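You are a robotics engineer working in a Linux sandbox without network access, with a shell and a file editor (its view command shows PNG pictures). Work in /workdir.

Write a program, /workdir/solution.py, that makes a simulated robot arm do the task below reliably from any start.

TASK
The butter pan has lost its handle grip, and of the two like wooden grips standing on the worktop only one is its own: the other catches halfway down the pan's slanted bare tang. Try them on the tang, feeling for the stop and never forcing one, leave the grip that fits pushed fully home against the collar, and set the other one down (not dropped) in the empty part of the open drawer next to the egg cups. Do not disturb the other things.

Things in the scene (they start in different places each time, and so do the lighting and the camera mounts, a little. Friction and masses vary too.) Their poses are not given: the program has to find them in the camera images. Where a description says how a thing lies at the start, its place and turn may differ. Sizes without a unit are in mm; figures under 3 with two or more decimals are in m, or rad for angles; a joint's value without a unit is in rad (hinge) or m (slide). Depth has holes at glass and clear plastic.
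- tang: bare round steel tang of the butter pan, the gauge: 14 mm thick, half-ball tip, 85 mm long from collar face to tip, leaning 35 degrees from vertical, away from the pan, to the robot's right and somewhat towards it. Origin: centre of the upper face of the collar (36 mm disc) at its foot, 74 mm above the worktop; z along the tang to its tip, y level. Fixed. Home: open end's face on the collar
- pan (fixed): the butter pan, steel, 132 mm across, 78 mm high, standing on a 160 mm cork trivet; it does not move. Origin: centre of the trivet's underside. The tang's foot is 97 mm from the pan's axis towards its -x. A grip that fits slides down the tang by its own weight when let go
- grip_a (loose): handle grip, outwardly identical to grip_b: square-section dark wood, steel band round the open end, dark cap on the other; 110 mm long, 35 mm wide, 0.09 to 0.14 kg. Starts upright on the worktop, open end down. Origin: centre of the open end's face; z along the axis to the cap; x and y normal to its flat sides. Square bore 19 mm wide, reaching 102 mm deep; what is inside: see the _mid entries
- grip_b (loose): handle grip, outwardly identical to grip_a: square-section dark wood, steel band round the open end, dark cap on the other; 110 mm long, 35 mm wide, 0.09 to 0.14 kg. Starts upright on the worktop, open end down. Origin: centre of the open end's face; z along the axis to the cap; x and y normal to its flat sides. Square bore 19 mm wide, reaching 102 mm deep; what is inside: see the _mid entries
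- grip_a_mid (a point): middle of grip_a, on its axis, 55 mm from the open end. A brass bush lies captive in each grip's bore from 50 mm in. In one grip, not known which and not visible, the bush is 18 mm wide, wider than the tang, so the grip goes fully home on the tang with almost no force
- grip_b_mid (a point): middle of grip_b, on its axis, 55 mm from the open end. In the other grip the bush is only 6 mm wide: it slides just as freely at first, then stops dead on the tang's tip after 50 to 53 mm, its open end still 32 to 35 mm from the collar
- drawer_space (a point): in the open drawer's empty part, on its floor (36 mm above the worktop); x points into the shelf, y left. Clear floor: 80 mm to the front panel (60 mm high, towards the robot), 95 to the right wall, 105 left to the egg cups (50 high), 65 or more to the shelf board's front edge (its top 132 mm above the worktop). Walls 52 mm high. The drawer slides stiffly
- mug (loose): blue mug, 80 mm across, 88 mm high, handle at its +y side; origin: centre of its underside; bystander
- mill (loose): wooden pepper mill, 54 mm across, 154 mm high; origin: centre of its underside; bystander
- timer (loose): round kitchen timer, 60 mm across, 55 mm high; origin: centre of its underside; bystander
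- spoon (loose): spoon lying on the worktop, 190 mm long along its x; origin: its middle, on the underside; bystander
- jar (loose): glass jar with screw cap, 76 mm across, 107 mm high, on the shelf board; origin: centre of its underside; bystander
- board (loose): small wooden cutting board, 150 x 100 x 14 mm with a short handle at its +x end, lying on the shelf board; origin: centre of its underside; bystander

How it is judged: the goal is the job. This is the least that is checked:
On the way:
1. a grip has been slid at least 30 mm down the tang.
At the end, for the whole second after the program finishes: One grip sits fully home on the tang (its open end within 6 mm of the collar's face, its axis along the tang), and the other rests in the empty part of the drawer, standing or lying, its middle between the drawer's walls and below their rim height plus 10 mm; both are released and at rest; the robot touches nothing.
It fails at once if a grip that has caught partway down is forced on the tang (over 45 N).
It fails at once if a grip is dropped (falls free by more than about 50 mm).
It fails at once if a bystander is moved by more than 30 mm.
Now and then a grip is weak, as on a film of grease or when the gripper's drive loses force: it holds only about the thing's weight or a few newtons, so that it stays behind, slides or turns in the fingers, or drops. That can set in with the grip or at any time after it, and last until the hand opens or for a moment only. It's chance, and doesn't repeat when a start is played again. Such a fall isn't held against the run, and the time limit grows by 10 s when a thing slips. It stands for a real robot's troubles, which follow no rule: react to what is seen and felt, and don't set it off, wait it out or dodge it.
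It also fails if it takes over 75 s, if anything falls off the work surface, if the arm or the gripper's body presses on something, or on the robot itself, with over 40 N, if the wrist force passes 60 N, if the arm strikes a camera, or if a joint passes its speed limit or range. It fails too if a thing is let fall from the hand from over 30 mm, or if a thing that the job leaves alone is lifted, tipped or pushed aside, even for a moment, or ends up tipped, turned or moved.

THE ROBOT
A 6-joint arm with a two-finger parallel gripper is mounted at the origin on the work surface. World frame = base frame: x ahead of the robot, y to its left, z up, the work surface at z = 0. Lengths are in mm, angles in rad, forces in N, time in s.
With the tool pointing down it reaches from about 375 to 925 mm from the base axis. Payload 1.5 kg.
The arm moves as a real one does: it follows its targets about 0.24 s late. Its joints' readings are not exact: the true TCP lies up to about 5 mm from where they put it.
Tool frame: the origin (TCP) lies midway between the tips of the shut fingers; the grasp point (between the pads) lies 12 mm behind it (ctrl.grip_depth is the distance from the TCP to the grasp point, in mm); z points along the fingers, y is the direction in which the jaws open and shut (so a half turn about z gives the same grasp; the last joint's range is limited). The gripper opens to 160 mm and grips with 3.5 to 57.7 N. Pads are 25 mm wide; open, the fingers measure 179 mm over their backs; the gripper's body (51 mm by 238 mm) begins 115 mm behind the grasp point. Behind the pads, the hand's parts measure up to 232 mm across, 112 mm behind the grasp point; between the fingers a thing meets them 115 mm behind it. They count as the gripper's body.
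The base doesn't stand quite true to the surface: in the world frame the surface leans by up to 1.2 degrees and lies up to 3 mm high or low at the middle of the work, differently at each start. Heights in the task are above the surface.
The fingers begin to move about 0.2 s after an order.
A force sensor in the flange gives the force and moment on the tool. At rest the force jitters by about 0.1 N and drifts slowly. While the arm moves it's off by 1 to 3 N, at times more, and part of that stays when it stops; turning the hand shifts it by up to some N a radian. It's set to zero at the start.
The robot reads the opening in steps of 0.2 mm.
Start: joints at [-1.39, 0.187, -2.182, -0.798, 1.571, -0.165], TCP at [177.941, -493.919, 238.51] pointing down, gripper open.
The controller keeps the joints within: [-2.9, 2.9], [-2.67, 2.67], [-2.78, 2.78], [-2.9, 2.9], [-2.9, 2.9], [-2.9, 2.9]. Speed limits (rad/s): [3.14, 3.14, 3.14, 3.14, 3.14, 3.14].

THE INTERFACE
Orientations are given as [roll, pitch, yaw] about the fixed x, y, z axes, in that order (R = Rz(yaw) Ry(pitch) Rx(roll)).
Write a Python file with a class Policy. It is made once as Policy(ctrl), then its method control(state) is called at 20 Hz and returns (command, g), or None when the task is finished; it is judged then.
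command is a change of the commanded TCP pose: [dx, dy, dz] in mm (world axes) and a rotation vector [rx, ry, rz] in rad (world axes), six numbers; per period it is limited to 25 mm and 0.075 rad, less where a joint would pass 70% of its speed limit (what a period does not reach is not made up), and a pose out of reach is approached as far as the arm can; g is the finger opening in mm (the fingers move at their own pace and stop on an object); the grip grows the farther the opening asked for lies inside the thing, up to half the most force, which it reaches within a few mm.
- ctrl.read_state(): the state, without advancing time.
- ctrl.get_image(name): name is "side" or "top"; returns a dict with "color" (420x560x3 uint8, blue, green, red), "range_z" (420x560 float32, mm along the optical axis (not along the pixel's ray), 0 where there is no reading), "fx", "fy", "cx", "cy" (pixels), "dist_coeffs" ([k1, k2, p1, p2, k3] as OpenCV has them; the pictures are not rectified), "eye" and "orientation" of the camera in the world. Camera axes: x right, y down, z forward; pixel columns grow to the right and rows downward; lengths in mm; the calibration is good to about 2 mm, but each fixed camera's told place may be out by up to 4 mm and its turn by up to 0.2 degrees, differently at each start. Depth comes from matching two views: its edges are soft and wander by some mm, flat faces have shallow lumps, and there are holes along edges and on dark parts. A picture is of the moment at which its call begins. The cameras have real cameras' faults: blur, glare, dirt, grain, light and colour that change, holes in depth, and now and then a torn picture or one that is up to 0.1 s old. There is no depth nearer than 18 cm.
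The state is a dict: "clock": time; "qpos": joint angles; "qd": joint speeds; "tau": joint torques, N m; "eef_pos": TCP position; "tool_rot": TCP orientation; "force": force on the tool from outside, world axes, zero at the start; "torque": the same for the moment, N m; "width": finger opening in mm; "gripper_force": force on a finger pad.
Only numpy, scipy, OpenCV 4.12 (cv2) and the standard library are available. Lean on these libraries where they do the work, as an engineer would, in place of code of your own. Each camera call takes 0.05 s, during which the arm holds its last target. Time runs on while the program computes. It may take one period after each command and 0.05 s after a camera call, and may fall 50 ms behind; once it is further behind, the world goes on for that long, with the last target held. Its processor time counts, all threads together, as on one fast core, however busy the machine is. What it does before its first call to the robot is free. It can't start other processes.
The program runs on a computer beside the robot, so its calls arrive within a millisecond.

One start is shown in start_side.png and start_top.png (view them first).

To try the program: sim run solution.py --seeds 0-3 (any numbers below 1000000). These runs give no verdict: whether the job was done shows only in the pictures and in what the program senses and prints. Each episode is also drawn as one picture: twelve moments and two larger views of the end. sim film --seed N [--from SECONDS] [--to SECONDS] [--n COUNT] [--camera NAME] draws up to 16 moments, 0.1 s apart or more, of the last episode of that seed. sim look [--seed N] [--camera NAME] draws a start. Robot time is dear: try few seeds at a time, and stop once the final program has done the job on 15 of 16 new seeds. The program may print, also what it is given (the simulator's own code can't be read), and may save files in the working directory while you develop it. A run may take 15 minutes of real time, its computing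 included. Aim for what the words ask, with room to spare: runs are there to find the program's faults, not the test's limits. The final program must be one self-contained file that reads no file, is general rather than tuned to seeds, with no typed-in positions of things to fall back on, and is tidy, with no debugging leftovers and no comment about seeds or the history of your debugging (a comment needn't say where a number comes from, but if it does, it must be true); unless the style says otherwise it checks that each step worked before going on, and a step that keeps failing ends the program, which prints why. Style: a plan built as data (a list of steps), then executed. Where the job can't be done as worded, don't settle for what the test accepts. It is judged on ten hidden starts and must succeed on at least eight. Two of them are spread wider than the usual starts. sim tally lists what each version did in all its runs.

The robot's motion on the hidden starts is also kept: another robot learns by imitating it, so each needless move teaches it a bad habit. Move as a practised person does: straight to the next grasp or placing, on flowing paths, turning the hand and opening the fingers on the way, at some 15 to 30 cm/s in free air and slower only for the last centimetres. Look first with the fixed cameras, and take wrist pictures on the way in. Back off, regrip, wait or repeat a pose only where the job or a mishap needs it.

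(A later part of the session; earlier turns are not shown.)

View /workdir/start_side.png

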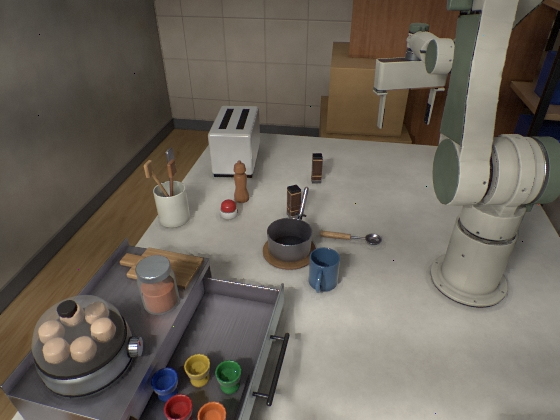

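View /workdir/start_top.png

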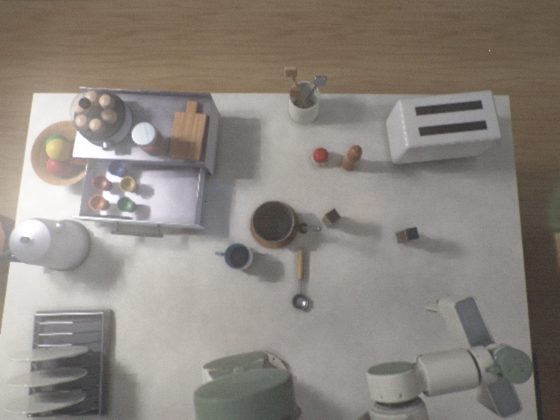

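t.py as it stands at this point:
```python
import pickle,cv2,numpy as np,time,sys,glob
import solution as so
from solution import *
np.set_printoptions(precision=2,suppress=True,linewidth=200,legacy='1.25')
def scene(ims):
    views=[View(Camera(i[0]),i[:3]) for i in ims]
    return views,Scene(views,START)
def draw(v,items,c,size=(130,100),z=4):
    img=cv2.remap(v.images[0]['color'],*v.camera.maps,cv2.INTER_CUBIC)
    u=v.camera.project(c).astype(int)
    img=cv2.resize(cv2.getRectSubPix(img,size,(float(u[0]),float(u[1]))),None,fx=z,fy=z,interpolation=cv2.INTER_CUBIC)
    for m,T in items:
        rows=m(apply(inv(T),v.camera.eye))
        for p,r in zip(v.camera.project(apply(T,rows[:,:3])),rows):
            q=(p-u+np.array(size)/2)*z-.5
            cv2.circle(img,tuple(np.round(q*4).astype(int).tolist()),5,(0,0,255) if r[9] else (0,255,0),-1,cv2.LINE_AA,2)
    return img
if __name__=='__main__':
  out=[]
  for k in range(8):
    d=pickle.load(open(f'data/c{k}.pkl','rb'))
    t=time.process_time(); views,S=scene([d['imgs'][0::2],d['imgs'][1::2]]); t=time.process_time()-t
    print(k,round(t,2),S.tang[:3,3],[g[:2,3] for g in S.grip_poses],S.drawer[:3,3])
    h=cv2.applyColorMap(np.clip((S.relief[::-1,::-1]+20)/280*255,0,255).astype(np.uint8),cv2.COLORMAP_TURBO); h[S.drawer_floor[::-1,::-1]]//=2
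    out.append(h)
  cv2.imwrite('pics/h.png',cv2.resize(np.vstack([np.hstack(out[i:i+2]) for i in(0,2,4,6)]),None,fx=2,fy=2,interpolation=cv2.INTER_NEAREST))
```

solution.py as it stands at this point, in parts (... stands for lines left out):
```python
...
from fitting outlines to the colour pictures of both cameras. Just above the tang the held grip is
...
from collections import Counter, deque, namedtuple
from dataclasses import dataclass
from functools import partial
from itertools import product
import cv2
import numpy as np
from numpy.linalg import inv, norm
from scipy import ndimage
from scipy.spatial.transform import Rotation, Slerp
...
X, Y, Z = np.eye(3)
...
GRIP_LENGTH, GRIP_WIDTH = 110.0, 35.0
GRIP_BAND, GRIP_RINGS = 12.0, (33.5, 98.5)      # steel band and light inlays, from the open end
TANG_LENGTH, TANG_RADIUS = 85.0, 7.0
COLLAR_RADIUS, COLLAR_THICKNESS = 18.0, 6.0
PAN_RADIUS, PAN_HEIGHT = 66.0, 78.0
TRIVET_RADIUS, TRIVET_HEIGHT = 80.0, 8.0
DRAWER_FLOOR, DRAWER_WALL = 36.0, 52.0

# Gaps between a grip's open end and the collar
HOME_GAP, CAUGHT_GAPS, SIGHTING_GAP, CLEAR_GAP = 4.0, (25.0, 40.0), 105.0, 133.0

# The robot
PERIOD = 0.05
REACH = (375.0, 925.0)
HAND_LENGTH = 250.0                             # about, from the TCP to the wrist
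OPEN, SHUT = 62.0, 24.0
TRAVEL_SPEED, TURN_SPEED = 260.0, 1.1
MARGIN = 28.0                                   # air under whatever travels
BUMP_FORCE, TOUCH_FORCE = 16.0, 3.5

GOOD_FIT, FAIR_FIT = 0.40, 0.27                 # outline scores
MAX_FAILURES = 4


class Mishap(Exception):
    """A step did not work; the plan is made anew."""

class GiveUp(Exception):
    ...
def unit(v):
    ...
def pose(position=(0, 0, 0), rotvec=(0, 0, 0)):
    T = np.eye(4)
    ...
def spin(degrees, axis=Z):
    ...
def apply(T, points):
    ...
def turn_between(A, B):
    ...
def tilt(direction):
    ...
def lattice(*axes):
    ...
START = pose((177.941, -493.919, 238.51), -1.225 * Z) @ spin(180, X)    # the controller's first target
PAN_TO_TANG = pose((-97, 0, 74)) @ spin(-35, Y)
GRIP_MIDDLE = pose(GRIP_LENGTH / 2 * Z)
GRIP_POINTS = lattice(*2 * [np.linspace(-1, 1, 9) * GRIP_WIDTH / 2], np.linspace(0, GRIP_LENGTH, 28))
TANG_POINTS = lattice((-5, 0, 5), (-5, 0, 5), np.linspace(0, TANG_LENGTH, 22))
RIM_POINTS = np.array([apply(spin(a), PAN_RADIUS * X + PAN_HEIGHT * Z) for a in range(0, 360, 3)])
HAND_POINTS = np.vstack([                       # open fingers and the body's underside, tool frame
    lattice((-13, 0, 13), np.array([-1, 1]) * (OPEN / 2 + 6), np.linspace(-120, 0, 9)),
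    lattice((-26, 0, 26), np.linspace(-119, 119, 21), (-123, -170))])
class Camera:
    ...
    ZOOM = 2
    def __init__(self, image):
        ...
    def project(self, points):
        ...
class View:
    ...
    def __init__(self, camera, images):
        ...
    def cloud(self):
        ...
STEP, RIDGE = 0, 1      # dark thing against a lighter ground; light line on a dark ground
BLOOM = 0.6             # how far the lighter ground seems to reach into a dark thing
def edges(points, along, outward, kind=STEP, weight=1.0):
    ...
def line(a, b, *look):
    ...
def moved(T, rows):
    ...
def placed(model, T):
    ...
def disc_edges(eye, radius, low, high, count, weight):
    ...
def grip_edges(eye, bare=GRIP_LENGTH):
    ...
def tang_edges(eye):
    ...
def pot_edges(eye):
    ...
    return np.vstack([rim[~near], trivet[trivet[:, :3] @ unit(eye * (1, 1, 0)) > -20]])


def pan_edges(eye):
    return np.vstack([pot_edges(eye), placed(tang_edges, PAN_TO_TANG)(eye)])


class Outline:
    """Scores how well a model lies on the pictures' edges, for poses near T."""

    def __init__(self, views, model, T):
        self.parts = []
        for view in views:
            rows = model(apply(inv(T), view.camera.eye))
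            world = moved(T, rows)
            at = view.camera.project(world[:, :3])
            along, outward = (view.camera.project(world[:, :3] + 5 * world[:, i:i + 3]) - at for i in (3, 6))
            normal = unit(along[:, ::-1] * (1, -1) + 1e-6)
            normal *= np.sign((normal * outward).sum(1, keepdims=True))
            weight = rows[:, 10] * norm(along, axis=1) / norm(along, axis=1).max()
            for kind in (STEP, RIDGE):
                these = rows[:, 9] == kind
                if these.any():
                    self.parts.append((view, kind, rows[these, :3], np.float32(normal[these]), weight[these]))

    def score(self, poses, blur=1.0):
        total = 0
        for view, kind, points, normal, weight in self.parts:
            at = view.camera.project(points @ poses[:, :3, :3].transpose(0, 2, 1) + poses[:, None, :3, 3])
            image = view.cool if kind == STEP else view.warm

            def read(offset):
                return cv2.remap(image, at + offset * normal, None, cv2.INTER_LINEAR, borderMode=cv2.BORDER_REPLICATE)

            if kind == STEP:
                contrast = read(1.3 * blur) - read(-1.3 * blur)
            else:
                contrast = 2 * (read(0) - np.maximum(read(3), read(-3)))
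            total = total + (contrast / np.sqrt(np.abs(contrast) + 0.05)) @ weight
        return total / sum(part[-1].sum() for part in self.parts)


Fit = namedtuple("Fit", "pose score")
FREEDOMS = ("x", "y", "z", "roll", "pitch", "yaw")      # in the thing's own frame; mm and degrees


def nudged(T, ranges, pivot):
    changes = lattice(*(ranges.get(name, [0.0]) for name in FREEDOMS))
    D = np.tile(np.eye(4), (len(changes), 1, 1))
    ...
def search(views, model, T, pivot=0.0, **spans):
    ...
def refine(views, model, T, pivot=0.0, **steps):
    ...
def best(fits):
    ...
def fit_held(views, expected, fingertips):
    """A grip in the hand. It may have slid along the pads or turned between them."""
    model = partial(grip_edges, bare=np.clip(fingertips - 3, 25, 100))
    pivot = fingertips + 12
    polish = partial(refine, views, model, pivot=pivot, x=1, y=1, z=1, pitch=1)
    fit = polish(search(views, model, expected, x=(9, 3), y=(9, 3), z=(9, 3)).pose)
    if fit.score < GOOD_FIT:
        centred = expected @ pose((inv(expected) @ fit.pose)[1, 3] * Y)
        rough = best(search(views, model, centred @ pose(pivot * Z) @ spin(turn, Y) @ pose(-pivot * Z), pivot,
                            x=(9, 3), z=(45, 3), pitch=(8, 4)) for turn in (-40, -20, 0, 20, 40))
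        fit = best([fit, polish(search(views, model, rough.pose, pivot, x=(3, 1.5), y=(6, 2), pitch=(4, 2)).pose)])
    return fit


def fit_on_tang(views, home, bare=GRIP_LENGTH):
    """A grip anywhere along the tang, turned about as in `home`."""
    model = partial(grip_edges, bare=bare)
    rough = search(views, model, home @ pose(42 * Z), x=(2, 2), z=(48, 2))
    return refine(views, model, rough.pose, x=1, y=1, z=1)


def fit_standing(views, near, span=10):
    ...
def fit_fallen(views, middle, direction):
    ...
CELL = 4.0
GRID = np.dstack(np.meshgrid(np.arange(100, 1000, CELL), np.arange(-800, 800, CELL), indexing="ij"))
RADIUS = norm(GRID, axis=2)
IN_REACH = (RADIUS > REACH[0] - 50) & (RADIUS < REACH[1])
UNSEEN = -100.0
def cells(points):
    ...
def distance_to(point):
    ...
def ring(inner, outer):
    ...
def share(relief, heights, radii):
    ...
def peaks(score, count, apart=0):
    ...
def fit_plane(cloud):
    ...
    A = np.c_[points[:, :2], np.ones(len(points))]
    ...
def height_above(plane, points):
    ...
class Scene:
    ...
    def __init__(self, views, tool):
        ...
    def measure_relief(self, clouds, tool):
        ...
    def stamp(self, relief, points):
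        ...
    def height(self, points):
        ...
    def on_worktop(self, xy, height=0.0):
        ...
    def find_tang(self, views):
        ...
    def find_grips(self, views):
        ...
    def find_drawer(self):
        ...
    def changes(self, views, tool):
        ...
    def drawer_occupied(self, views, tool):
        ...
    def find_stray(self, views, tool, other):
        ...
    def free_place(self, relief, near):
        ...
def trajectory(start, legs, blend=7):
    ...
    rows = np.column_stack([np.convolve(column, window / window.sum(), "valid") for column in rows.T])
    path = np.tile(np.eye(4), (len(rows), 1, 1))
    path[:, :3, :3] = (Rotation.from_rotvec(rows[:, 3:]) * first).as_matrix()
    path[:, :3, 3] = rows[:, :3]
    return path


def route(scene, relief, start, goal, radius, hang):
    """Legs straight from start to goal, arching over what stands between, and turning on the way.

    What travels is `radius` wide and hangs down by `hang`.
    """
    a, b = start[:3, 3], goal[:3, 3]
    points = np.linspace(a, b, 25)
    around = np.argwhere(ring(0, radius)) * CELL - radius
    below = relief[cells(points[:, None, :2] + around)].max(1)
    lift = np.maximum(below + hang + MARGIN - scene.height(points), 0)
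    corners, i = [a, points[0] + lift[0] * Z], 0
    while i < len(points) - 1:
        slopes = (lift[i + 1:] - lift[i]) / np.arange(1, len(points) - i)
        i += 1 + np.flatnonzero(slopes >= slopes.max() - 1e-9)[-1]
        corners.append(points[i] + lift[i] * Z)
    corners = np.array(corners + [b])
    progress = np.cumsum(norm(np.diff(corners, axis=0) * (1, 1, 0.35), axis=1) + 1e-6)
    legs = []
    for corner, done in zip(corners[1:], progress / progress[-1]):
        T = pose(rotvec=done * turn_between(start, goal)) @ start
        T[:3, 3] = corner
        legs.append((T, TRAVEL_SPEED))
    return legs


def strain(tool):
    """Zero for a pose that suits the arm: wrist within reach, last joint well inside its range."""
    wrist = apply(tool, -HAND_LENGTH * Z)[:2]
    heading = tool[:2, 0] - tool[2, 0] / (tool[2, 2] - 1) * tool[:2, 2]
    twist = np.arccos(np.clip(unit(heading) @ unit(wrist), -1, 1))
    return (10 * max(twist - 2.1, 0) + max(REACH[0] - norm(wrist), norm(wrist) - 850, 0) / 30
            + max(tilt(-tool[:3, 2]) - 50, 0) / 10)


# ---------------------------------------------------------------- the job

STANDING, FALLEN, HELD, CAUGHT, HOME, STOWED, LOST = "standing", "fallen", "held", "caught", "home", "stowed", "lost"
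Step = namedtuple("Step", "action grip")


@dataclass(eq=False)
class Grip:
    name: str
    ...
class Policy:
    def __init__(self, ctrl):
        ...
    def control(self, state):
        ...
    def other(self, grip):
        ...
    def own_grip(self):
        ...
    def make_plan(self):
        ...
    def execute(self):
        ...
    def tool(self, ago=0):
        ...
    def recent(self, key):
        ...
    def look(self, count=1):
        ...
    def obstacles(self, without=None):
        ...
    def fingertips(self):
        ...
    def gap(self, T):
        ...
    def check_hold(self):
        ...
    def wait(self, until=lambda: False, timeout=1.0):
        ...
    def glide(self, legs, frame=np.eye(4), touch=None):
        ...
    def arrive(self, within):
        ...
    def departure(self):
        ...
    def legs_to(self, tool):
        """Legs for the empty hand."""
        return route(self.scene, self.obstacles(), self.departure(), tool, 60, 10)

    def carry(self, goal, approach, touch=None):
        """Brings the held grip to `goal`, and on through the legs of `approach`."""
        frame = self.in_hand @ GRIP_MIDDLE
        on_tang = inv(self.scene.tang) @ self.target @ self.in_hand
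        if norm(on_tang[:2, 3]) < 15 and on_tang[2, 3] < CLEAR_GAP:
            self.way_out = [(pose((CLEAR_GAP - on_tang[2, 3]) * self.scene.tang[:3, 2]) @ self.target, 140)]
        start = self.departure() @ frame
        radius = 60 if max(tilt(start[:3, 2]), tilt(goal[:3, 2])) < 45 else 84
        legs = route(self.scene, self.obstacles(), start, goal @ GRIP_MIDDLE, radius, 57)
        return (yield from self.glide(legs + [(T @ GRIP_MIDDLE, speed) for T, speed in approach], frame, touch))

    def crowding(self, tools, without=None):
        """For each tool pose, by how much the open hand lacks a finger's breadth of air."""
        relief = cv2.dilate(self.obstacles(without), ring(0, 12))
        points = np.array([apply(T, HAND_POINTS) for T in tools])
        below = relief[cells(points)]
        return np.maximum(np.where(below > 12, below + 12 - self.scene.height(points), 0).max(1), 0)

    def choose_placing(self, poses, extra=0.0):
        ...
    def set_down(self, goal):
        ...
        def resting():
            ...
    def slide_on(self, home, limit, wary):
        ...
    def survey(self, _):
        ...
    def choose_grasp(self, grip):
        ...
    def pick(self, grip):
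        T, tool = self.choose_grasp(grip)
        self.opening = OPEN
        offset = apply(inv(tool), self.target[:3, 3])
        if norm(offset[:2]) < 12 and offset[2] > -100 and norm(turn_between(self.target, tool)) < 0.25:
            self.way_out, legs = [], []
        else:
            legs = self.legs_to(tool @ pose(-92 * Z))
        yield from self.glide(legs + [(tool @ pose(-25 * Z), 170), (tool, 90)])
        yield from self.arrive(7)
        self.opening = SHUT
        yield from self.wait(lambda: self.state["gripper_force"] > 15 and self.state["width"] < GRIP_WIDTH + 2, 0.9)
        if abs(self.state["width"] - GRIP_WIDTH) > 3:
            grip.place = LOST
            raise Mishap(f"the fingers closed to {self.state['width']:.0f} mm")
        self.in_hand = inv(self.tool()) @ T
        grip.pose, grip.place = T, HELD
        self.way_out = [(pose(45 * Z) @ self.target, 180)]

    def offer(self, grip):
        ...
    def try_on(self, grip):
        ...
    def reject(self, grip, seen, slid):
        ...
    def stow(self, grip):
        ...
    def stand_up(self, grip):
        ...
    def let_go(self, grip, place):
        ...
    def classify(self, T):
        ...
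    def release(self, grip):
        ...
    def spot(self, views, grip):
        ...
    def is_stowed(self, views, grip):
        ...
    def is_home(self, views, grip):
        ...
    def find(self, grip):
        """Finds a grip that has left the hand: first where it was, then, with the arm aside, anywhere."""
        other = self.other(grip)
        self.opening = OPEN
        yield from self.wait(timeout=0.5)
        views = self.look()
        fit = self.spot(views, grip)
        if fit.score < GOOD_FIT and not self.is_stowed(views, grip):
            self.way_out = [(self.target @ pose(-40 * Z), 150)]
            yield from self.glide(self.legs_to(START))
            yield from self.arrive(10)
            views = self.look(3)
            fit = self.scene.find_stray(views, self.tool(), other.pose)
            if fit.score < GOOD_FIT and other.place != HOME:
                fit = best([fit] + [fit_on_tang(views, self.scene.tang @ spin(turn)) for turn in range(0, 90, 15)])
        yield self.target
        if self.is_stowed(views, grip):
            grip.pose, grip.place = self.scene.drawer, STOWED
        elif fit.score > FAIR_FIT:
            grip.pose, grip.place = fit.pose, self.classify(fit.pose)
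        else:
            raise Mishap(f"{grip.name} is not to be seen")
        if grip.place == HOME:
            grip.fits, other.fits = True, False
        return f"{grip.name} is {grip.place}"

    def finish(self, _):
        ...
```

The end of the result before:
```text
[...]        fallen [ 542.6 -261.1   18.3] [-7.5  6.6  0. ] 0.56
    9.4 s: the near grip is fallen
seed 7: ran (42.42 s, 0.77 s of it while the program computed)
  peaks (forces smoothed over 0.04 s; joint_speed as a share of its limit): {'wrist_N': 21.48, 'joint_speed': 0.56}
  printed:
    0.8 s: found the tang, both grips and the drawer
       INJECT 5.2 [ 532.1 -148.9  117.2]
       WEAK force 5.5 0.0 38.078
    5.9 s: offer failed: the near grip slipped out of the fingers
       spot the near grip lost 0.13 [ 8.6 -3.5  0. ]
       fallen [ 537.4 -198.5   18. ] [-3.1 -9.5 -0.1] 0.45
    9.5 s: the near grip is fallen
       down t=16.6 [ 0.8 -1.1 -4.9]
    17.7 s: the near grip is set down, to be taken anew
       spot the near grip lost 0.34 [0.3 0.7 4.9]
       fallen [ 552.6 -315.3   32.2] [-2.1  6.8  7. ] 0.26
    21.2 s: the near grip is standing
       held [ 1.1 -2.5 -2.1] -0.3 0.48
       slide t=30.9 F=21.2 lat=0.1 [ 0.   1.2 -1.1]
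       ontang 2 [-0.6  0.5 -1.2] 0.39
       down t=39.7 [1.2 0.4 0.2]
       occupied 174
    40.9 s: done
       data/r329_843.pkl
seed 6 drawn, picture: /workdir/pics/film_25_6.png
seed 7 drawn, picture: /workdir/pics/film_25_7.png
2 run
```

```bash
cd /workdir; sim film --seed 6 --from 9.4 --to 12.2 --n 8; sim film --seed 7 --from 9.5 --to 19 --n 12
```

View /workdir/pics/film_25_6.png

View /workdir/pics/film_25_7.png

```text
picture: /workdir/pics/part_0_6.png
picture: /workdir/pics/part_1_7.png
```

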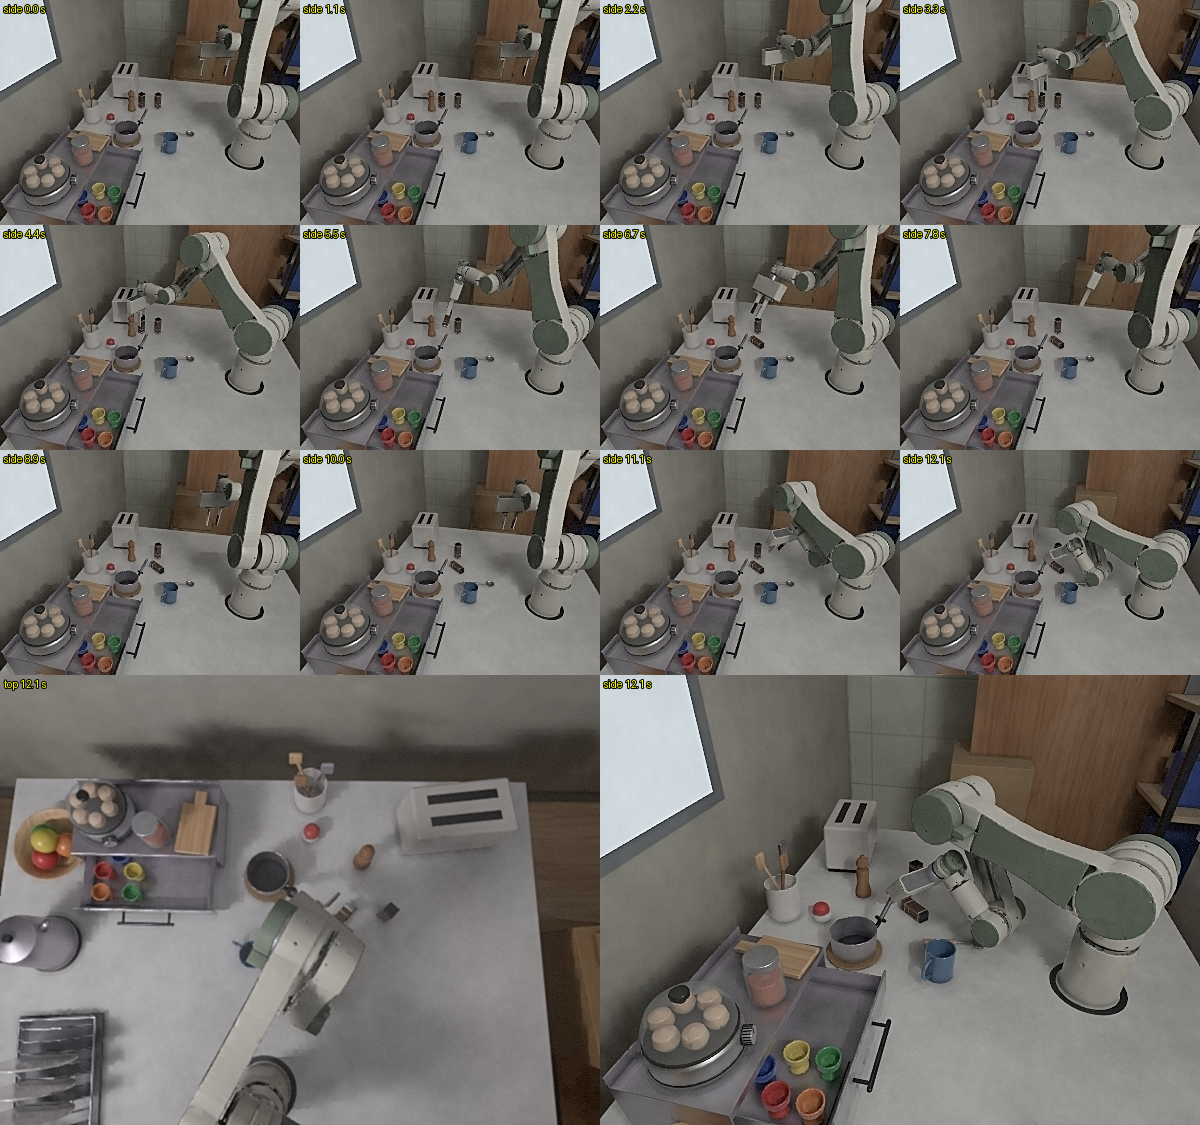

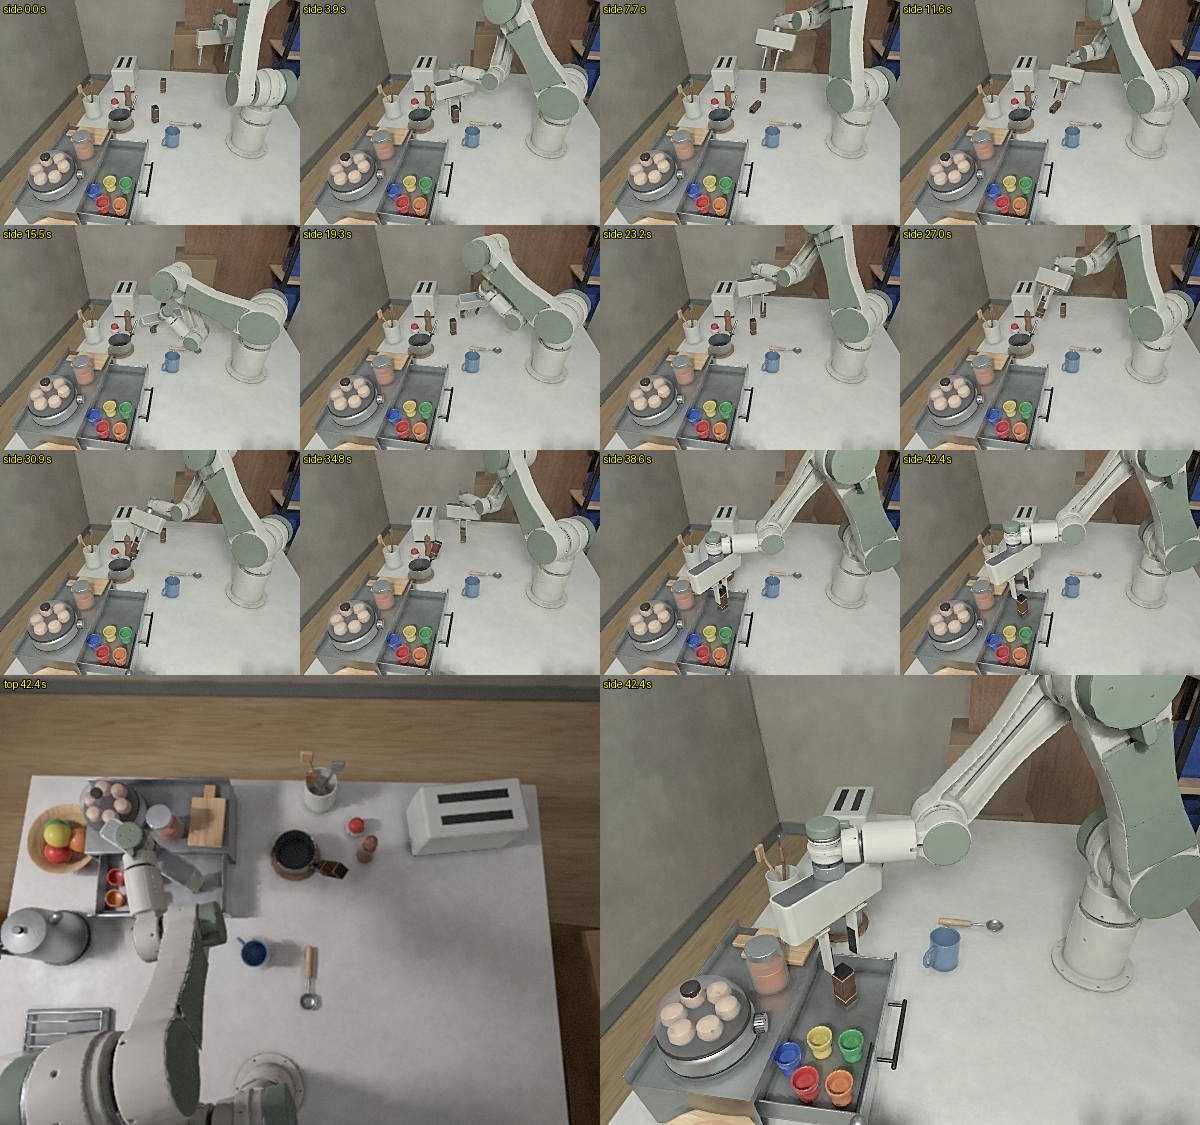

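```bash
cd /workdir; cat > kin.py <<'E'
from t import *
Q=[];P=[];Zt=[]
for f in glob.glob('data/r*.pkl'):
    for l in pickle.load(open(f,'rb'))['log'][::5]:
        Q.append(l[0]['qpos']);P.append(l[0]['eef_pos']);Zt.append(Rotation.from_euler('xyz',l[0]['tool_rot']).as_matrix()[:,2])
Q,P,Zt=map(np.array,(Q,P,Zt))
r=np.c_[np.cos(Q[:,0]),np.sin(Q[:,0]),0*Q[:,0]]; n=np.cross(Z,r)
def d(a): return np.sin(a)[:,None]*r+np.cos(a)[:,None]*Z
a2=Q[:,1];a3=a2-Q[:,2];a4=a3+Q[:,3]
A=np.stack([np.tile(Z,(len(Q),1)),d(a2),d(a3),d(a4),n,Zt],-1).reshape(-1,6)
c=np.linalg.lstsq(A,P.ravel(),rcond=None)[0]; print(c,np.abs(A@c-P.ravel()).max()); print(Q.min(0),Q.max(0))
E
python3 kin.py
cat > hp.py <<'E'
from t import *
rng=np.random.default_rng(0)
for f in sorted(glob.glob('data/r*.pkl'))[:10]:
    d=pickle.load(open(f,'rb')); views,S=scene(d['pics'][0][1])
    for t,ims,tool,ih in d['pics'][1:]:
        if ih is None or (inv(S.tang)@tool@ih)[2,3]<90: continue
        vs=[View(v.camera,i) for v,i in zip(views,ims)]
        ref=fit_held(vs,tool@ih,63.5); out=[]
        for dz,p in ((14,0),(22,0),(35,0),(0,6),(0,12),(10,-20),(25,30)):
            E=ref.pose@pose((rng.uniform(-4,4),rng.uniform(-4,4),75))@spin(p,Y)@pose((0,0,dz-75))
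            r=fit_held(vs,E,63.5); e=norm(r.pose[:3,3]-ref.pose[:3,3]); out.append(f'{e:4.1f}/{r.score:.2f}')
        print(f,round(ref.score,2),*out)
E
OMP_NUM_THREADS=1 python3 hp.py
```

```text
[339.56 420.47 333.94 206.47  86.33 275.17] 6.821210263296962e-13
[-1.39  0.02 -2.74 -2.77  1.08 -1.99] [ 0.33  1.39 -1.56 -0.08  2.21  1.76]
data/r319_879.pkl 0.55  0.2/0.55  0.0/0.55  0.3/0.55  1.6/0.53  0.1/0.55  0.3/0.55  0.2/0.55
data/r319_879.pkl 0.57  0.2/0.57  0.1/0.57  0.3/0.57  1.5/0.55  0.1/0.57  0.1/0.57  0.0/0.57
data/r329_843.pkl 0.48  0.1/0.48  0.2/0.48  0.2/0.48  1.6/0.47  0.1/0.48  0.1/0.48  0.1/0.48
data/r339_859.pkl 0.45 16.9/0.32  0.1/0.45  0.3/0.45  1.9/0.45 16.6/0.32  0.1/0.45 16.7/0.32
data/r339_859.pkl 0.47  0.2/0.48  0.2/0.47 15.2/0.34  1.3/0.41  0.0/0.47 15.1/0.34  0.2/0.47
data/r347_867.pkl 0.43 10.9/0.34  0.3/0.43 32.8/0.33  1.7/0.42  0.3/0.43 30.0/0.38  0.5/0.43
data/r347_867.pkl 0.52  6.3/0.44  0.1/0.52  0.2/0.52  1.8/0.50 21.1/0.40 23.4/0.46 20.3/0.46
data/r355_852.pkl 0.47  0.3/0.46  0.3/0.47 20.9/0.39  1.7/0.45  0.1/0.47  0.1/0.47  0.2/0.47
data/r355_852.pkl 0.53  0.2/0.53  0.1/0.53  0.1/0.53  1.8/0.51  0.2/0.53 23.1/0.46  0.1/0.53
data/r367_857.pkl 0.55  0.2/0.55  0.2/0.55  0.1/0.55  2.3/0.54  0.1/0.55  7.5/0.41  0.1/0.55
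data/r367_876.pkl 0.47  0.3/0.47  0.3/0.47  0.2/0.47  1.8/0.46  0.3/0.47  0.5/0.47  0.1/0.47
data/r367_876.pkl 0.57  0.1/0.56  0.3/0.57  0.1/0.56  1.9/0.55  0.3/0.57  0.2/0.56  0.2/0.56
data/r376_865.pkl 0.48  0.1/0.48  0.1/0.48  0.1/0.48  1.3/0.47  0.1/0.48  0.8/0.48  0.2/0.48
data/r379_883.pkl 0.5  6.8/0.37  0.0/0.50  0.1/0.49  1.6/0.47  0.2/0.49  0.1/0.49  0.1/0.50
data/r379_883.pkl 0.54  0.4/0.54 18.6/0.43  0.3/0.54  3.7/0.51 16.0/0.40  0.2/0.54  0.2/0.54
data/r380_852.pkl 0.42  0.2/0.42  0.1/0.42  0.3/0.42  1.7/0.41  0.4/0.42  0.4/0.42  0.4/0.42
```

```bash
cd /workdir; python3 - <<'E'
s=open('solution.py').read()
def rep(a,b,n=1):
    global s
    assert s.count(a)>=1,a
    s=s.replace(a,b)
a=s.index("    def score(self, poses"); b=s.index("Fit = namedtuple")
s=s[:a]+'''    @staticmethod
    def match(part, poses, rough=False):
        view, kind, points, normal, weight = part
        at = view.camera.project(points @ poses[:, :3, :3].transpose(0, 2, 1) + poses[:, None, :3, 3])
        image = view.cool if kind == STEP else view.warm

        def read(offset):
            return cv2.remap(image, at + offset * normal, None, cv2.INTER_LINEAR, borderMode=cv2.BORDER_REPLICATE)

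        if kind == STEP:
            reach = 2.3 if rough else 1.3
            contrast = read(reach) - read(-reach)
        elif rough:
            contrast = 2 * (np.maximum(read(.8), read(-.8)) - np.maximum(read(4), read(-4)))
        else:
            contrast = 2 * (read(0) - np.maximum(read(3), read(-3)))
        return (contrast / np.sqrt(np.abs(contrast) + 0.05)) @ weight / weight.sum()

    def score(self, poses, rough=False):
        return np.average([self.match(part, poses, rough) for part in self.parts], axis=0,
                          weights=[part.weight.sum() for part in self.parts])

    def inlays_match(self, T):
        """Whether each half of the inlays lies on a light line, in every view."""
        halves = [Part(part.view, RIDGE, *(array[half] for array in part[2:])) for part in self.parts
                  if part.kind == RIDGE for low in [part.points[:, 2] < GRIP_LENGTH / 2] for half in (low, ~low)]
        return all(self.match(half, T[None])[0] > 0.1 for half in halves)


'''+s[b:]
rep('''class Outline:''','''Part = namedtuple("Part", "view kind points normal weight")


class Outline:''')
rep("self.parts.append((view, kind, rows[these, :3], np.float32(normal[these]), weight[these]))","self.parts.append(Part(view, kind, rows[these, :3], np.float32(normal[these]), weight[these]))")
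rep('''        """Whether each half of the inlays lies on a light line, in every view."""
        halves = [Part(part.view, RIDGE, *(array[half] for array in part[2:])) for part in self.parts
                  if part.kind == RIDGE for low in [part.points[:, 2] < GRIP_LENGTH / 2] for half in (low, ~low)]
        return all(self.match(half, T[None])[0] > 0.1 for half in halves)
''','''        """Whether both of a grip's inlays lie on a light line, in every view."""
        for part, z in product((part for part in self.parts if part.kind == RIDGE), GRIP_RINGS):
            inlay = np.abs(part.points[:, 2] - z) < 1
            if inlay.any() and self.match(part._replace(weight=part.weight * inlay), T[None])[0] < 0.1:
                return False
        return True
''')
rep("blur=1.8","rough=True")
a=s.index("    polish = partial(refine"); b=s.index("def fit_on_tang")
s=s[:a]+'''    polish = partial(refine, views, model, pivot=pivot, x=1, y=1, z=1, pitch=1.5)
    fit = polish(search(views, model, expected, x=(9, 3), y=(9, 3), z=(9, 3)).pose)
    if fit.score > FAIR_FIT and Outline(views, model, fit.pose).inlays_match(fit.pose):
        return fit
    turned = [expected @ pose(pivot * Z) @ spin(turn, Y) @ pose(-pivot * Z) for turn in range(-42, 43, 12)]
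    rough = [search(views, model, T, pivot, x=(9, 3), y=(4, 4), z=(45, 3), pitch=(4, 4)) for T in turned]
    rough.sort(key=lambda candidate: -candidate.score)
    return best([fit] + [polish(polish(T).pose) for T, _ in rough[:3]])


'''+s[b:]
# arm + route
rep('''HAND_LENGTH = 250.0                             # about, from the TCP to the wrist
''','''SHOULDER_HEIGHT, WRIST_OFFSET, WRIST_LINK, HAND_LENGTH = 340.0, 86.0, 206.0, 275.0
''')
a=s.index("def route("); b=s.index("    corners, i = ")
s=s[:a]+'''def route(scene, relief, start, goal, shape):
    """Legs straight from start to goal that turn on the way and lift `shape` over what stands between."""
    a, b = start[:3, 3], goal[:3, 3]
    points, turn = np.linspace(a, b, 25), turn_between(start, goal)
    shape = np.vstack([apply(pose(rotvec=done * turn), shape @ start[:3, :3].T) for done in (0, 0.5, 1)])
    swept = points[:, None] + shape
    below = np.maximum(cv2.dilate(relief, ring(0, 32)), 0)[cells(swept)]
    lift = np.maximum((below + MARGIN - scene.height(swept)).max(1), 0)
'''+s[b:]
rep("pose(rotvec=done * turn_between(start, goal)) @ start","pose(rotvec=done * turn) @ start")
a=s.index("def strain("); b=s.index("# ---------------------------------------------------------------- the job")
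s=s[:a]+'''def strain(tool):
    """Zero for a pose that suits the arm: wrist high, elbow neither folded nor straight, no joint near its end."""
    wrist = apply(tool, -HAND_LENGTH * Z)
    heading = np.arctan2(wrist[1], wrist[0]) - np.arcsin(min(WRIST_OFFSET / norm(wrist[:2]), 1))
    link = unit(np.cross(tool[:3, 2], (-np.sin(heading), np.cos(heading), 0)))
    forearm_end = wrist - WRIST_LINK * link
    stretch = norm(forearm_end - SHOULDER_HEIGHT * Z)
    last_joint = np.arccos(np.clip(link @ tool[:3, 0], -1, 1))
    return (10 * max(last_joint - 2.3, 0) + max(210 - forearm_end[2], 225 - stretch, stretch - 700, 0) / 10
            + max(tilt(-tool[:3, 2]) - 50, 0) / 10)


'''+s[b:]
rep("self.departure(), tool, 60, 10)","self.departure(), tool, HAND_POINTS)")
rep('''        start = self.departure() @ frame
        radius = 60 if max(tilt(start[:3, 2]), tilt(goal[:3, 2])) < 45 else 85
        legs = route(self.scene, self.obstacles(), start, goal @ GRIP_MIDDLE, radius, 57)
''','''        shape = np.vstack([apply(inv(GRIP_MIDDLE), GRIP_POINTS[::9]), apply(inv(frame), HAND_POINTS)])
        legs = route(self.scene, self.obstacles(), self.departure() @ frame, goal @ GRIP_MIDDLE, shape)
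''')
rep('''        """For each tool pose, by how much the open hand lacks a finger's breadth of air."""''','''        """For each tool pose, by how much the open hand lacks a finger's breadth of air there or on its way in."""''')
rep("points = np.array([apply(T, HAND_POINTS) for T in tools])","swept = np.vstack([HAND_POINTS - back * Z for back in (0, 30, 60, WAY_IN)])\n        points = np.array([apply(T, swept) for T in tools])")
rep("pose(-92 * Z)","pose(-WAY_IN * Z)")
rep("BUMP_FORCE, TOUCH","WAY_IN = 92.0                                   # the straight end of a reach, along the fingers\nBUMP_FORCE, TOUCH")
rep("GOOD_FIT, FAIR_FIT = 0.40, 0.27                 # outline scores","GOOD_FIT, FAIR_FIT = 0.32, 0.27                 # outline scores: to find a grip, to confirm one")
rep("        elif fit.score > FAIR_FIT:\n            grip.pose","        elif fit.score >= GOOD_FIT:\n            grip.pose")
rep('''            if fit.score < GOOD_FIT and other.place != HOME:
''','''            if other.place != HOME:
''')
rep("self.way_out = [(self.target @ pose(-40 * Z), 150)]","self.way_out = [(pose(40 * Z) @ self.target, 150)]")
open('solution.py','w').write(s)
E
OMP_NUM_THREADS=1 python3 hp.py; cat > st.py <<'E'
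from t import *
for f in sorted(glob.glob('data/r*.pkl')):
    d=pickle.load(open(f,'rb')); print(f,round(max(strain(l[1]) for l in d['log']),2),np.abs([l[0]['qpos'] for l in d['log']]).max(0))
    views,S=scene(d['pics'][0][1])
    for t,ims,tool,ih in d['pics'][1:]:
        if ih is None or (inv(S.tang)@tool@ih)[2,3]<90: continue
        vs=[View(v.camera,i) for v,i in zip(views,ims)]
        t=time.process_time();r=fit_held(vs,tool@ih,63.5);t=time.process_time()-t
        o=Outline(vs,partial(grip_edges,bare=60),r.pose)
        print('   ',round(t,2),np.array([o.match(p._replace(weight=p.weight*(abs(p.points[:,2]-z)<1)),r.pose[None])[0] for p in o.parts if p.kind for z in GRIP_RINGS]))
E
OMP_NUM_THREADS=1 python3 st.py
```

```text
data/r319_879.pkl 0.55  0.2/0.55  0.0/0.55  0.3/0.55  1.6/0.53  0.1/0.55  0.3/0.55  0.2/0.55
data/r319_879.pkl 0.57  0.2/0.57  0.1/0.57  0.3/0.57  1.5/0.55  0.1/0.57  0.1/0.57  0.0/0.57
data/r329_843.pkl 0.48  0.1/0.48  0.2/0.48  0.2/0.48  1.6/0.47  0.1/0.48  0.1/0.48  0.1/0.48
data/r339_859.pkl 0.45 16.9/0.32  0.1/0.45  0.3/0.45  1.9/0.45 16.6/0.32  0.1/0.45 16.7/0.32
data/r339_859.pkl 0.47  0.2/0.48  0.2/0.47 15.2/0.34  1.3/0.41  0.0/0.47 15.1/0.34  0.2/0.47
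data/r347_867.pkl 0.43 10.9/0.34  0.3/0.43 32.8/0.33  1.7/0.42  0.3/0.43 30.0/0.38  0.5/0.43
data/r347_867.pkl 0.52  6.3/0.44  0.1/0.52  0.2/0.52  1.8/0.50 21.1/0.40 23.4/0.46 20.3/0.46
data/r355_852.pkl 0.47  0.3/0.46  0.3/0.47 20.9/0.39  1.7/0.45  0.1/0.47  0.1/0.47  0.2/0.47
data/r355_852.pkl 0.53  0.2/0.53  0.1/0.53  0.1/0.53  1.8/0.51  0.2/0.53 23.1/0.46  0.1/0.53
data/r367_857.pkl 0.55  0.2/0.55  0.2/0.55  0.1/0.55  2.3/0.54  0.1/0.55  7.5/0.41  0.1/0.55
data/r367_876.pkl 0.47  0.3/0.47  0.3/0.47  0.2/0.47  1.8/0.46  0.3/0.47  0.5/0.47  0.1/0.47
data/r367_876.pkl 0.57  0.1/0.56  0.3/0.57  0.1/0.56  1.9/0.55  0.3/0.57  0.2/0.56  0.2/0.56
data/r376_865.pkl 0.48  0.1/0.48  0.1/0.48  0.1/0.48  1.3/0.47  0.1/0.48  0.8/0.48  0.2/0.48
data/r379_883.pkl 0.5  6.8/0.37  0.0/0.50  0.1/0.49  1.6/0.47  0.2/0.49  0.1/0.49  0.1/0.50
data/r379_883.pkl 0.54  0.4/0.54 18.6/0.43  0.3/0.54  3.7/0.51 16.0/0.40  0.2/0.54  0.2/0.54
data/r380_852.pkl 0.42  0.2/0.42  0.1/0.42  0.3/0.42  1.7/0.41  0.4/0.42  0.4/0.42  0.4/0.42
data/r319_879.pkl 0.0 [1.39 0.81 2.53 1.28 2.16 1.16]
Traceback (most recent call last):
  File "<stdin>", line 96, in <module>
  File "<stdin>", line 4, in rep
AssertionError:         start = self.departure() @ frame
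        radius = 60 if max(tilt(start[:3, 2]), tilt(goal[:3, 2])) < 45 else 85
        legs = route(self.scene, self.obstacles(), start, goal @ GRIP_MIDDLE, radius, 57)

Traceback (most recent call last):
  File "/workdir/st.py", line 10, in <module>
    print('   ',round(t,2),np.array([o.match(p._replace(weight=p.weight*(abs(p.points[:,2]-z)<1)),r.pose[None])[0] for p in o.parts if p.kind for z in GRIP_RINGS]))
                                                                                                                                       ^^^^^^
AttributeError: 'tuple' object has no attribute 'kind'
```

```bash
cd /workdir; cat > p1.py <<'E'
s=open('solution.py').read()
def rep(a,b,n=1):
    global s
    assert s.count(a)>=1,a
    s=s.replace(a,b)
a=s.index("    def score(self, poses"); b=s.index("Fit = namedtuple")
s=s[:a]+'''    @staticmethod
    def match(part, poses, rough=False):
        view, kind, points, normal, weight = part
        at = view.camera.project(points @ poses[:, :3, :3].transpose(0, 2, 1) + poses[:, None, :3, 3])
        image = view.cool if kind == STEP else view.warm

        def read(offset):
            return cv2.remap(image, at + offset * normal, None, cv2.INTER_LINEAR, borderMode=cv2.BORDER_REPLICATE)

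        if kind == STEP:
            reach = 2.3 if rough else 1.3
            contrast = read(reach) - read(-reach)
        elif rough:
            contrast = 2 * (np.maximum(read(.8), read(-.8)) - np.maximum(read(4), read(-4)))
        else:
            contrast = 2 * (read(0) - np.maximum(read(3), read(-3)))
        return (contrast / np.sqrt(np.abs(contrast) + 0.05)) @ weight / weight.sum()

    def score(self, poses, rough=False):
        return np.average([self.match(part, poses, rough) for part in self.parts], axis=0,
                          weights=[part.weight.sum() for part in self.parts])

    def inlays_match(self, T):
        """Whether both of a grip's inlays lie on a light line, in every view."""
        for part, z in product((part for part in self.parts if part.kind == RIDGE), GRIP_RINGS):
            inlay = np.abs(part.points[:, 2] - z) < 1
            if inlay.any() and self.match(part._replace(weight=part.weight * inlay), T[None])[0] < 0.1:
                return False
        return True


'''+s[b:]
rep('''class Outline:''','''Part = namedtuple("Part", "view kind points normal weight")


class Outline:''')
rep("self.parts.append((view, kind, rows[these, :3], np.float32(normal[these]), weight[these]))","self.parts.append(Part(view, kind, rows[these, :3], np.float32(normal[these]), weight[these]))")
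rep("blur=1.8","rough=True")
a=s.index("    polish = partial(refine"); b=s.index("def fit_on_tang")
s=s[:a]+'''    polish = partial(refine, views, model, pivot=pivot, x=1, y=1, z=1, pitch=1.5)
    fit = polish(search(views, model, expected, x=(9, 3), y=(9, 3), z=(9, 3)).pose)
    if fit.score > FAIR_FIT and Outline(views, model, fit.pose).inlays_match(fit.pose):
        return fit
    turned = [expected @ pose(pivot * Z) @ spin(turn, Y) @ pose(-pivot * Z) for turn in range(-42, 43, 12)]
    rough = [search(views, model, T, pivot, x=(9, 3), y=(4, 4), z=(45, 3), pitch=(4, 4)) for T in turned]
    rough.sort(key=lambda candidate: -candidate.score)
    return best([fit] + [polish(polish(T).pose) for T, _ in rough[:3]])


'''+s[b:]
rep('''HAND_LENGTH = 250.0                             # about, from the TCP to the wrist
''','''SHOULDER_HEIGHT, WRIST_OFFSET, WRIST_LINK, HAND_LENGTH = 340.0, 86.0, 206.0, 275.0
''')
a=s.index("def route("); b=s.index("    corners, i = ")
s=s[:a]+'''def route(scene, relief, start, goal, shape):
    """Legs straight from start to goal that turn on the way and lift `shape` over what stands between."""
    a, b = start[:3, 3], goal[:3, 3]
    points, turn = np.linspace(a, b, 25), turn_between(start, goal)
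    shape = np.vstack([apply(pose(rotvec=done * turn), shape @ start[:3, :3].T) for done in (0, 0.5, 1)])
    swept = points[:, None] + shape
    below = np.maximum(cv2.dilate(relief, ring(0, 32)), 0)[cells(swept)]
    lift = np.maximum((below + MARGIN - scene.height(swept)).max(1), 0)
'''+s[b:]
rep("pose(rotvec=done * turn_between(start, goal)) @ start","pose(rotvec=done * turn) @ start")
a=s.index("def strain("); b=s.index("# ---------------------------------------------------------------- the job")
s=s[:a]+'''def strain(tool):
    """Zero for a pose that suits the arm: wrist high, elbow neither folded nor straight, no joint near its end."""
    wrist = apply(tool, -HAND_LENGTH * Z)
    heading = np.arctan2(wrist[1], wrist[0]) - np.arcsin(min(WRIST_OFFSET / norm(wrist[:2]), 1))
    link = unit(np.cross(tool[:3, 2], (-np.sin(heading), np.cos(heading), 0)))
    forearm_end = wrist - WRIST_LINK * link
    stretch = norm(forearm_end - SHOULDER_HEIGHT * Z)
    last_joint = np.arccos(np.clip(link @ tool[:3, 0], -1, 1))
    return (10 * max(last_joint - 2.3, 0) + max(210 - forearm_end[2], 225 - stretch, stretch - 700, 0) / 10
            + max(tilt(-tool[:3, 2]) - 50, 0) / 10)


'''+s[b:]
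rep("self.departure(), tool, 60, 10)","self.departure(), tool, HAND_POINTS)")
rep('''        start = self.departure() @ frame
        radius = 60 if max(tilt(start[:3, 2]), tilt(goal[:3, 2])) < 45 else 84
        legs = route(self.scene, self.obstacles(), start, goal @ GRIP_MIDDLE, radius, 57)
''','''        shape = np.vstack([apply(inv(GRIP_MIDDLE), GRIP_POINTS[::9]), apply(inv(frame), HAND_POINTS)])
        legs = route(self.scene, self.obstacles(), self.departure() @ frame, goal @ GRIP_MIDDLE, shape)
''')
rep('''        """For each tool pose, by how much the open hand lacks a finger's breadth of air."""''','''        """For each tool pose, by how much the open hand lacks a finger's breadth of air there or on its way in."""''')
rep("points = np.array([apply(T, HAND_POINTS) for T in tools])","swept = np.vstack([HAND_POINTS - back * Z for back in (0, 30, 60, WAY_IN)])\n        points = np.array([apply(T, swept) for T in tools])")
rep("pose(-92 * Z)","pose(-WAY_IN * Z)")
rep("BUMP_FORCE, TOUCH","WAY_IN = 92.0                                   # the straight end of a reach, along the fingers\nBUMP_FORCE, TOUCH")
rep("GOOD_FIT, FAIR_FIT = 0.40, 0.27                 # outline scores","GOOD_FIT, FAIR_FIT = 0.32, 0.27                 # outline scores: to find a grip, to confirm one")
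rep("        elif fit.score > FAIR_FIT:\n            grip.pose","        elif fit.score >= GOOD_FIT:\n            grip.pose")
rep('''            if fit.score < GOOD_FIT and other.place != HOME:
''','''            if other.place != HOME:
''')
rep("self.way_out = [(self.target @ pose(-40 * Z), 150)]","self.way_out = [(pose(40 * Z) @ self.target, 150)]")
open('solution.py','w').write(s)
E
python3 p1.py && OMP_NUM_THREADS=1 python3 hp.py && OMP_NUM_THREADS=1 python3 st.py
```

```text
data/r319_879.pkl 0.55  0.2/0.55  0.2/0.55  0.3/0.55  0.3/0.55  0.5/0.55  0.2/0.55  0.4/0.55
data/r319_879.pkl 0.57  0.3/0.57  0.2/0.57  0.3/0.57  0.4/0.57  0.1/0.57  0.1/0.57  0.1/0.57
data/r329_843.pkl 0.48  0.2/0.48  0.1/0.48  0.2/0.48  0.4/0.48  0.2/0.48  0.4/0.48  0.3/0.48
data/r339_859.pkl 0.45  0.2/0.45  0.4/0.45  0.2/0.45 16.6/0.32 16.6/0.32  0.1/0.45  0.1/0.45
data/r339_859.pkl 0.47  0.1/0.47  0.2/0.47  0.1/0.47  0.2/0.47  0.3/0.47  0.1/0.47  0.1/0.47
data/r347_867.pkl 0.43  0.3/0.43  0.4/0.43  0.4/0.43 20.4/0.39 20.7/0.39 29.8/0.38  0.6/0.43
data/r347_867.pkl 0.52  0.2/0.52  0.2/0.52  0.2/0.52  0.0/0.51 21.0/0.40 22.2/0.48  0.2/0.52
data/r355_852.pkl 0.47  0.2/0.47  0.2/0.47  0.1/0.47  0.2/0.46  0.2/0.47  0.1/0.47  0.2/0.47
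data/r355_852.pkl 0.53  0.1/0.53  0.2/0.53  0.1/0.53  0.1/0.52  0.2/0.53 23.5/0.46  0.1/0.53
data/r367_857.pkl 0.55  0.1/0.55  0.2/0.55  0.2/0.55  0.2/0.55  0.1/0.55  0.4/0.55  0.3/0.55
data/r367_876.pkl 0.47  0.1/0.47  0.2/0.47  0.6/0.47  0.3/0.47  0.1/0.47  0.1/0.47  0.1/0.47
data/r367_876.pkl 0.57  0.2/0.57  0.1/0.57  0.2/0.57  0.1/0.56  0.2/0.57 23.0/0.49  0.2/0.57
data/r376_865.pkl 0.48  0.1/0.48  0.1/0.48  0.1/0.48  0.1/0.48  0.2/0.48  0.0/0.48  0.1/0.48
data/r379_883.pkl 0.5  0.2/0.49  0.1/0.49  0.1/0.50  0.3/0.49 22.0/0.31  0.3/0.49  0.3/0.49
data/r379_883.pkl 0.54  0.6/0.54  0.2/0.54  0.1/0.54  0.2/0.55  0.5/0.54  0.1/0.54  0.2/0.54
data/r380_852.pkl 0.42  0.4/0.42  0.2/0.42  0.1/0.42  0.2/0.42  0.2/0.42 24.4/0.37  0.1/0.42
data/r319_879.pkl 0.0 [1.39 0.81 2.53 1.28 2.16 1.16]
    0.02 [0.85 1.05 0.59 0.65]
    0.02 [0.85 0.92 0.55 0.56]
data/r329_843.pkl 10.17 [1.39 1.39 2.74 2.77 2.21 1.46]
    0.02 [0.72 0.79 0.44 0.49]
data/r339_859.pkl 0.0 [1.39 0.76 2.41 1.41 2.21 1.74]
    0.02 [0.7  0.9  0.41 0.51]
    0.02 [0.79 0.89 0.48 0.52]
data/r347_867.pkl 0.0 [1.39 0.82 2.47 1.57 2.12 1.  ]
    0.02 [0.69 0.84 0.42 0.61]
    0.01 [0.87 0.8  0.59 0.55]
data/r355_852.pkl 0.0 [1.39 0.86 2.57 1.64 2.09 1.76]
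    0.02 [0.83 0.81 0.6  0.59]
    0.02 [0.86 0.75 0.62 0.54]
data/r367_857.pkl 0.0 [1.39 0.86 2.35 1.44 2.18 1.63]
    0.02 [0.71 0.71 0.44 0.49]
data/r367_876.pkl 0.0 [1.39 0.77 2.52 1.57 2.03 0.83]
    0.02 [0.74 0.7  0.55 0.51]
    0.02 [0.85 0.74 0.59 0.53]
data/r376_865.pkl 0.0 [1.39 0.75 2.26 1.35 2.14 1.5 ]
    0.02 [0.78 0.82 0.57 0.57]
data/r379_883.pkl 0.0 [1.39 0.73 2.29 1.33 2.13 1.99]
    0.02 [0.73 0.86 0.58 0.63]
    0.02 [0.75 0.85 0.55 0.58]
data/r380_852.pkl 0.0 [1.39 0.75 2.61 1.69 2.04 0.9 ]
    0.02 [0.73 0.64 0.38 0.55]
```

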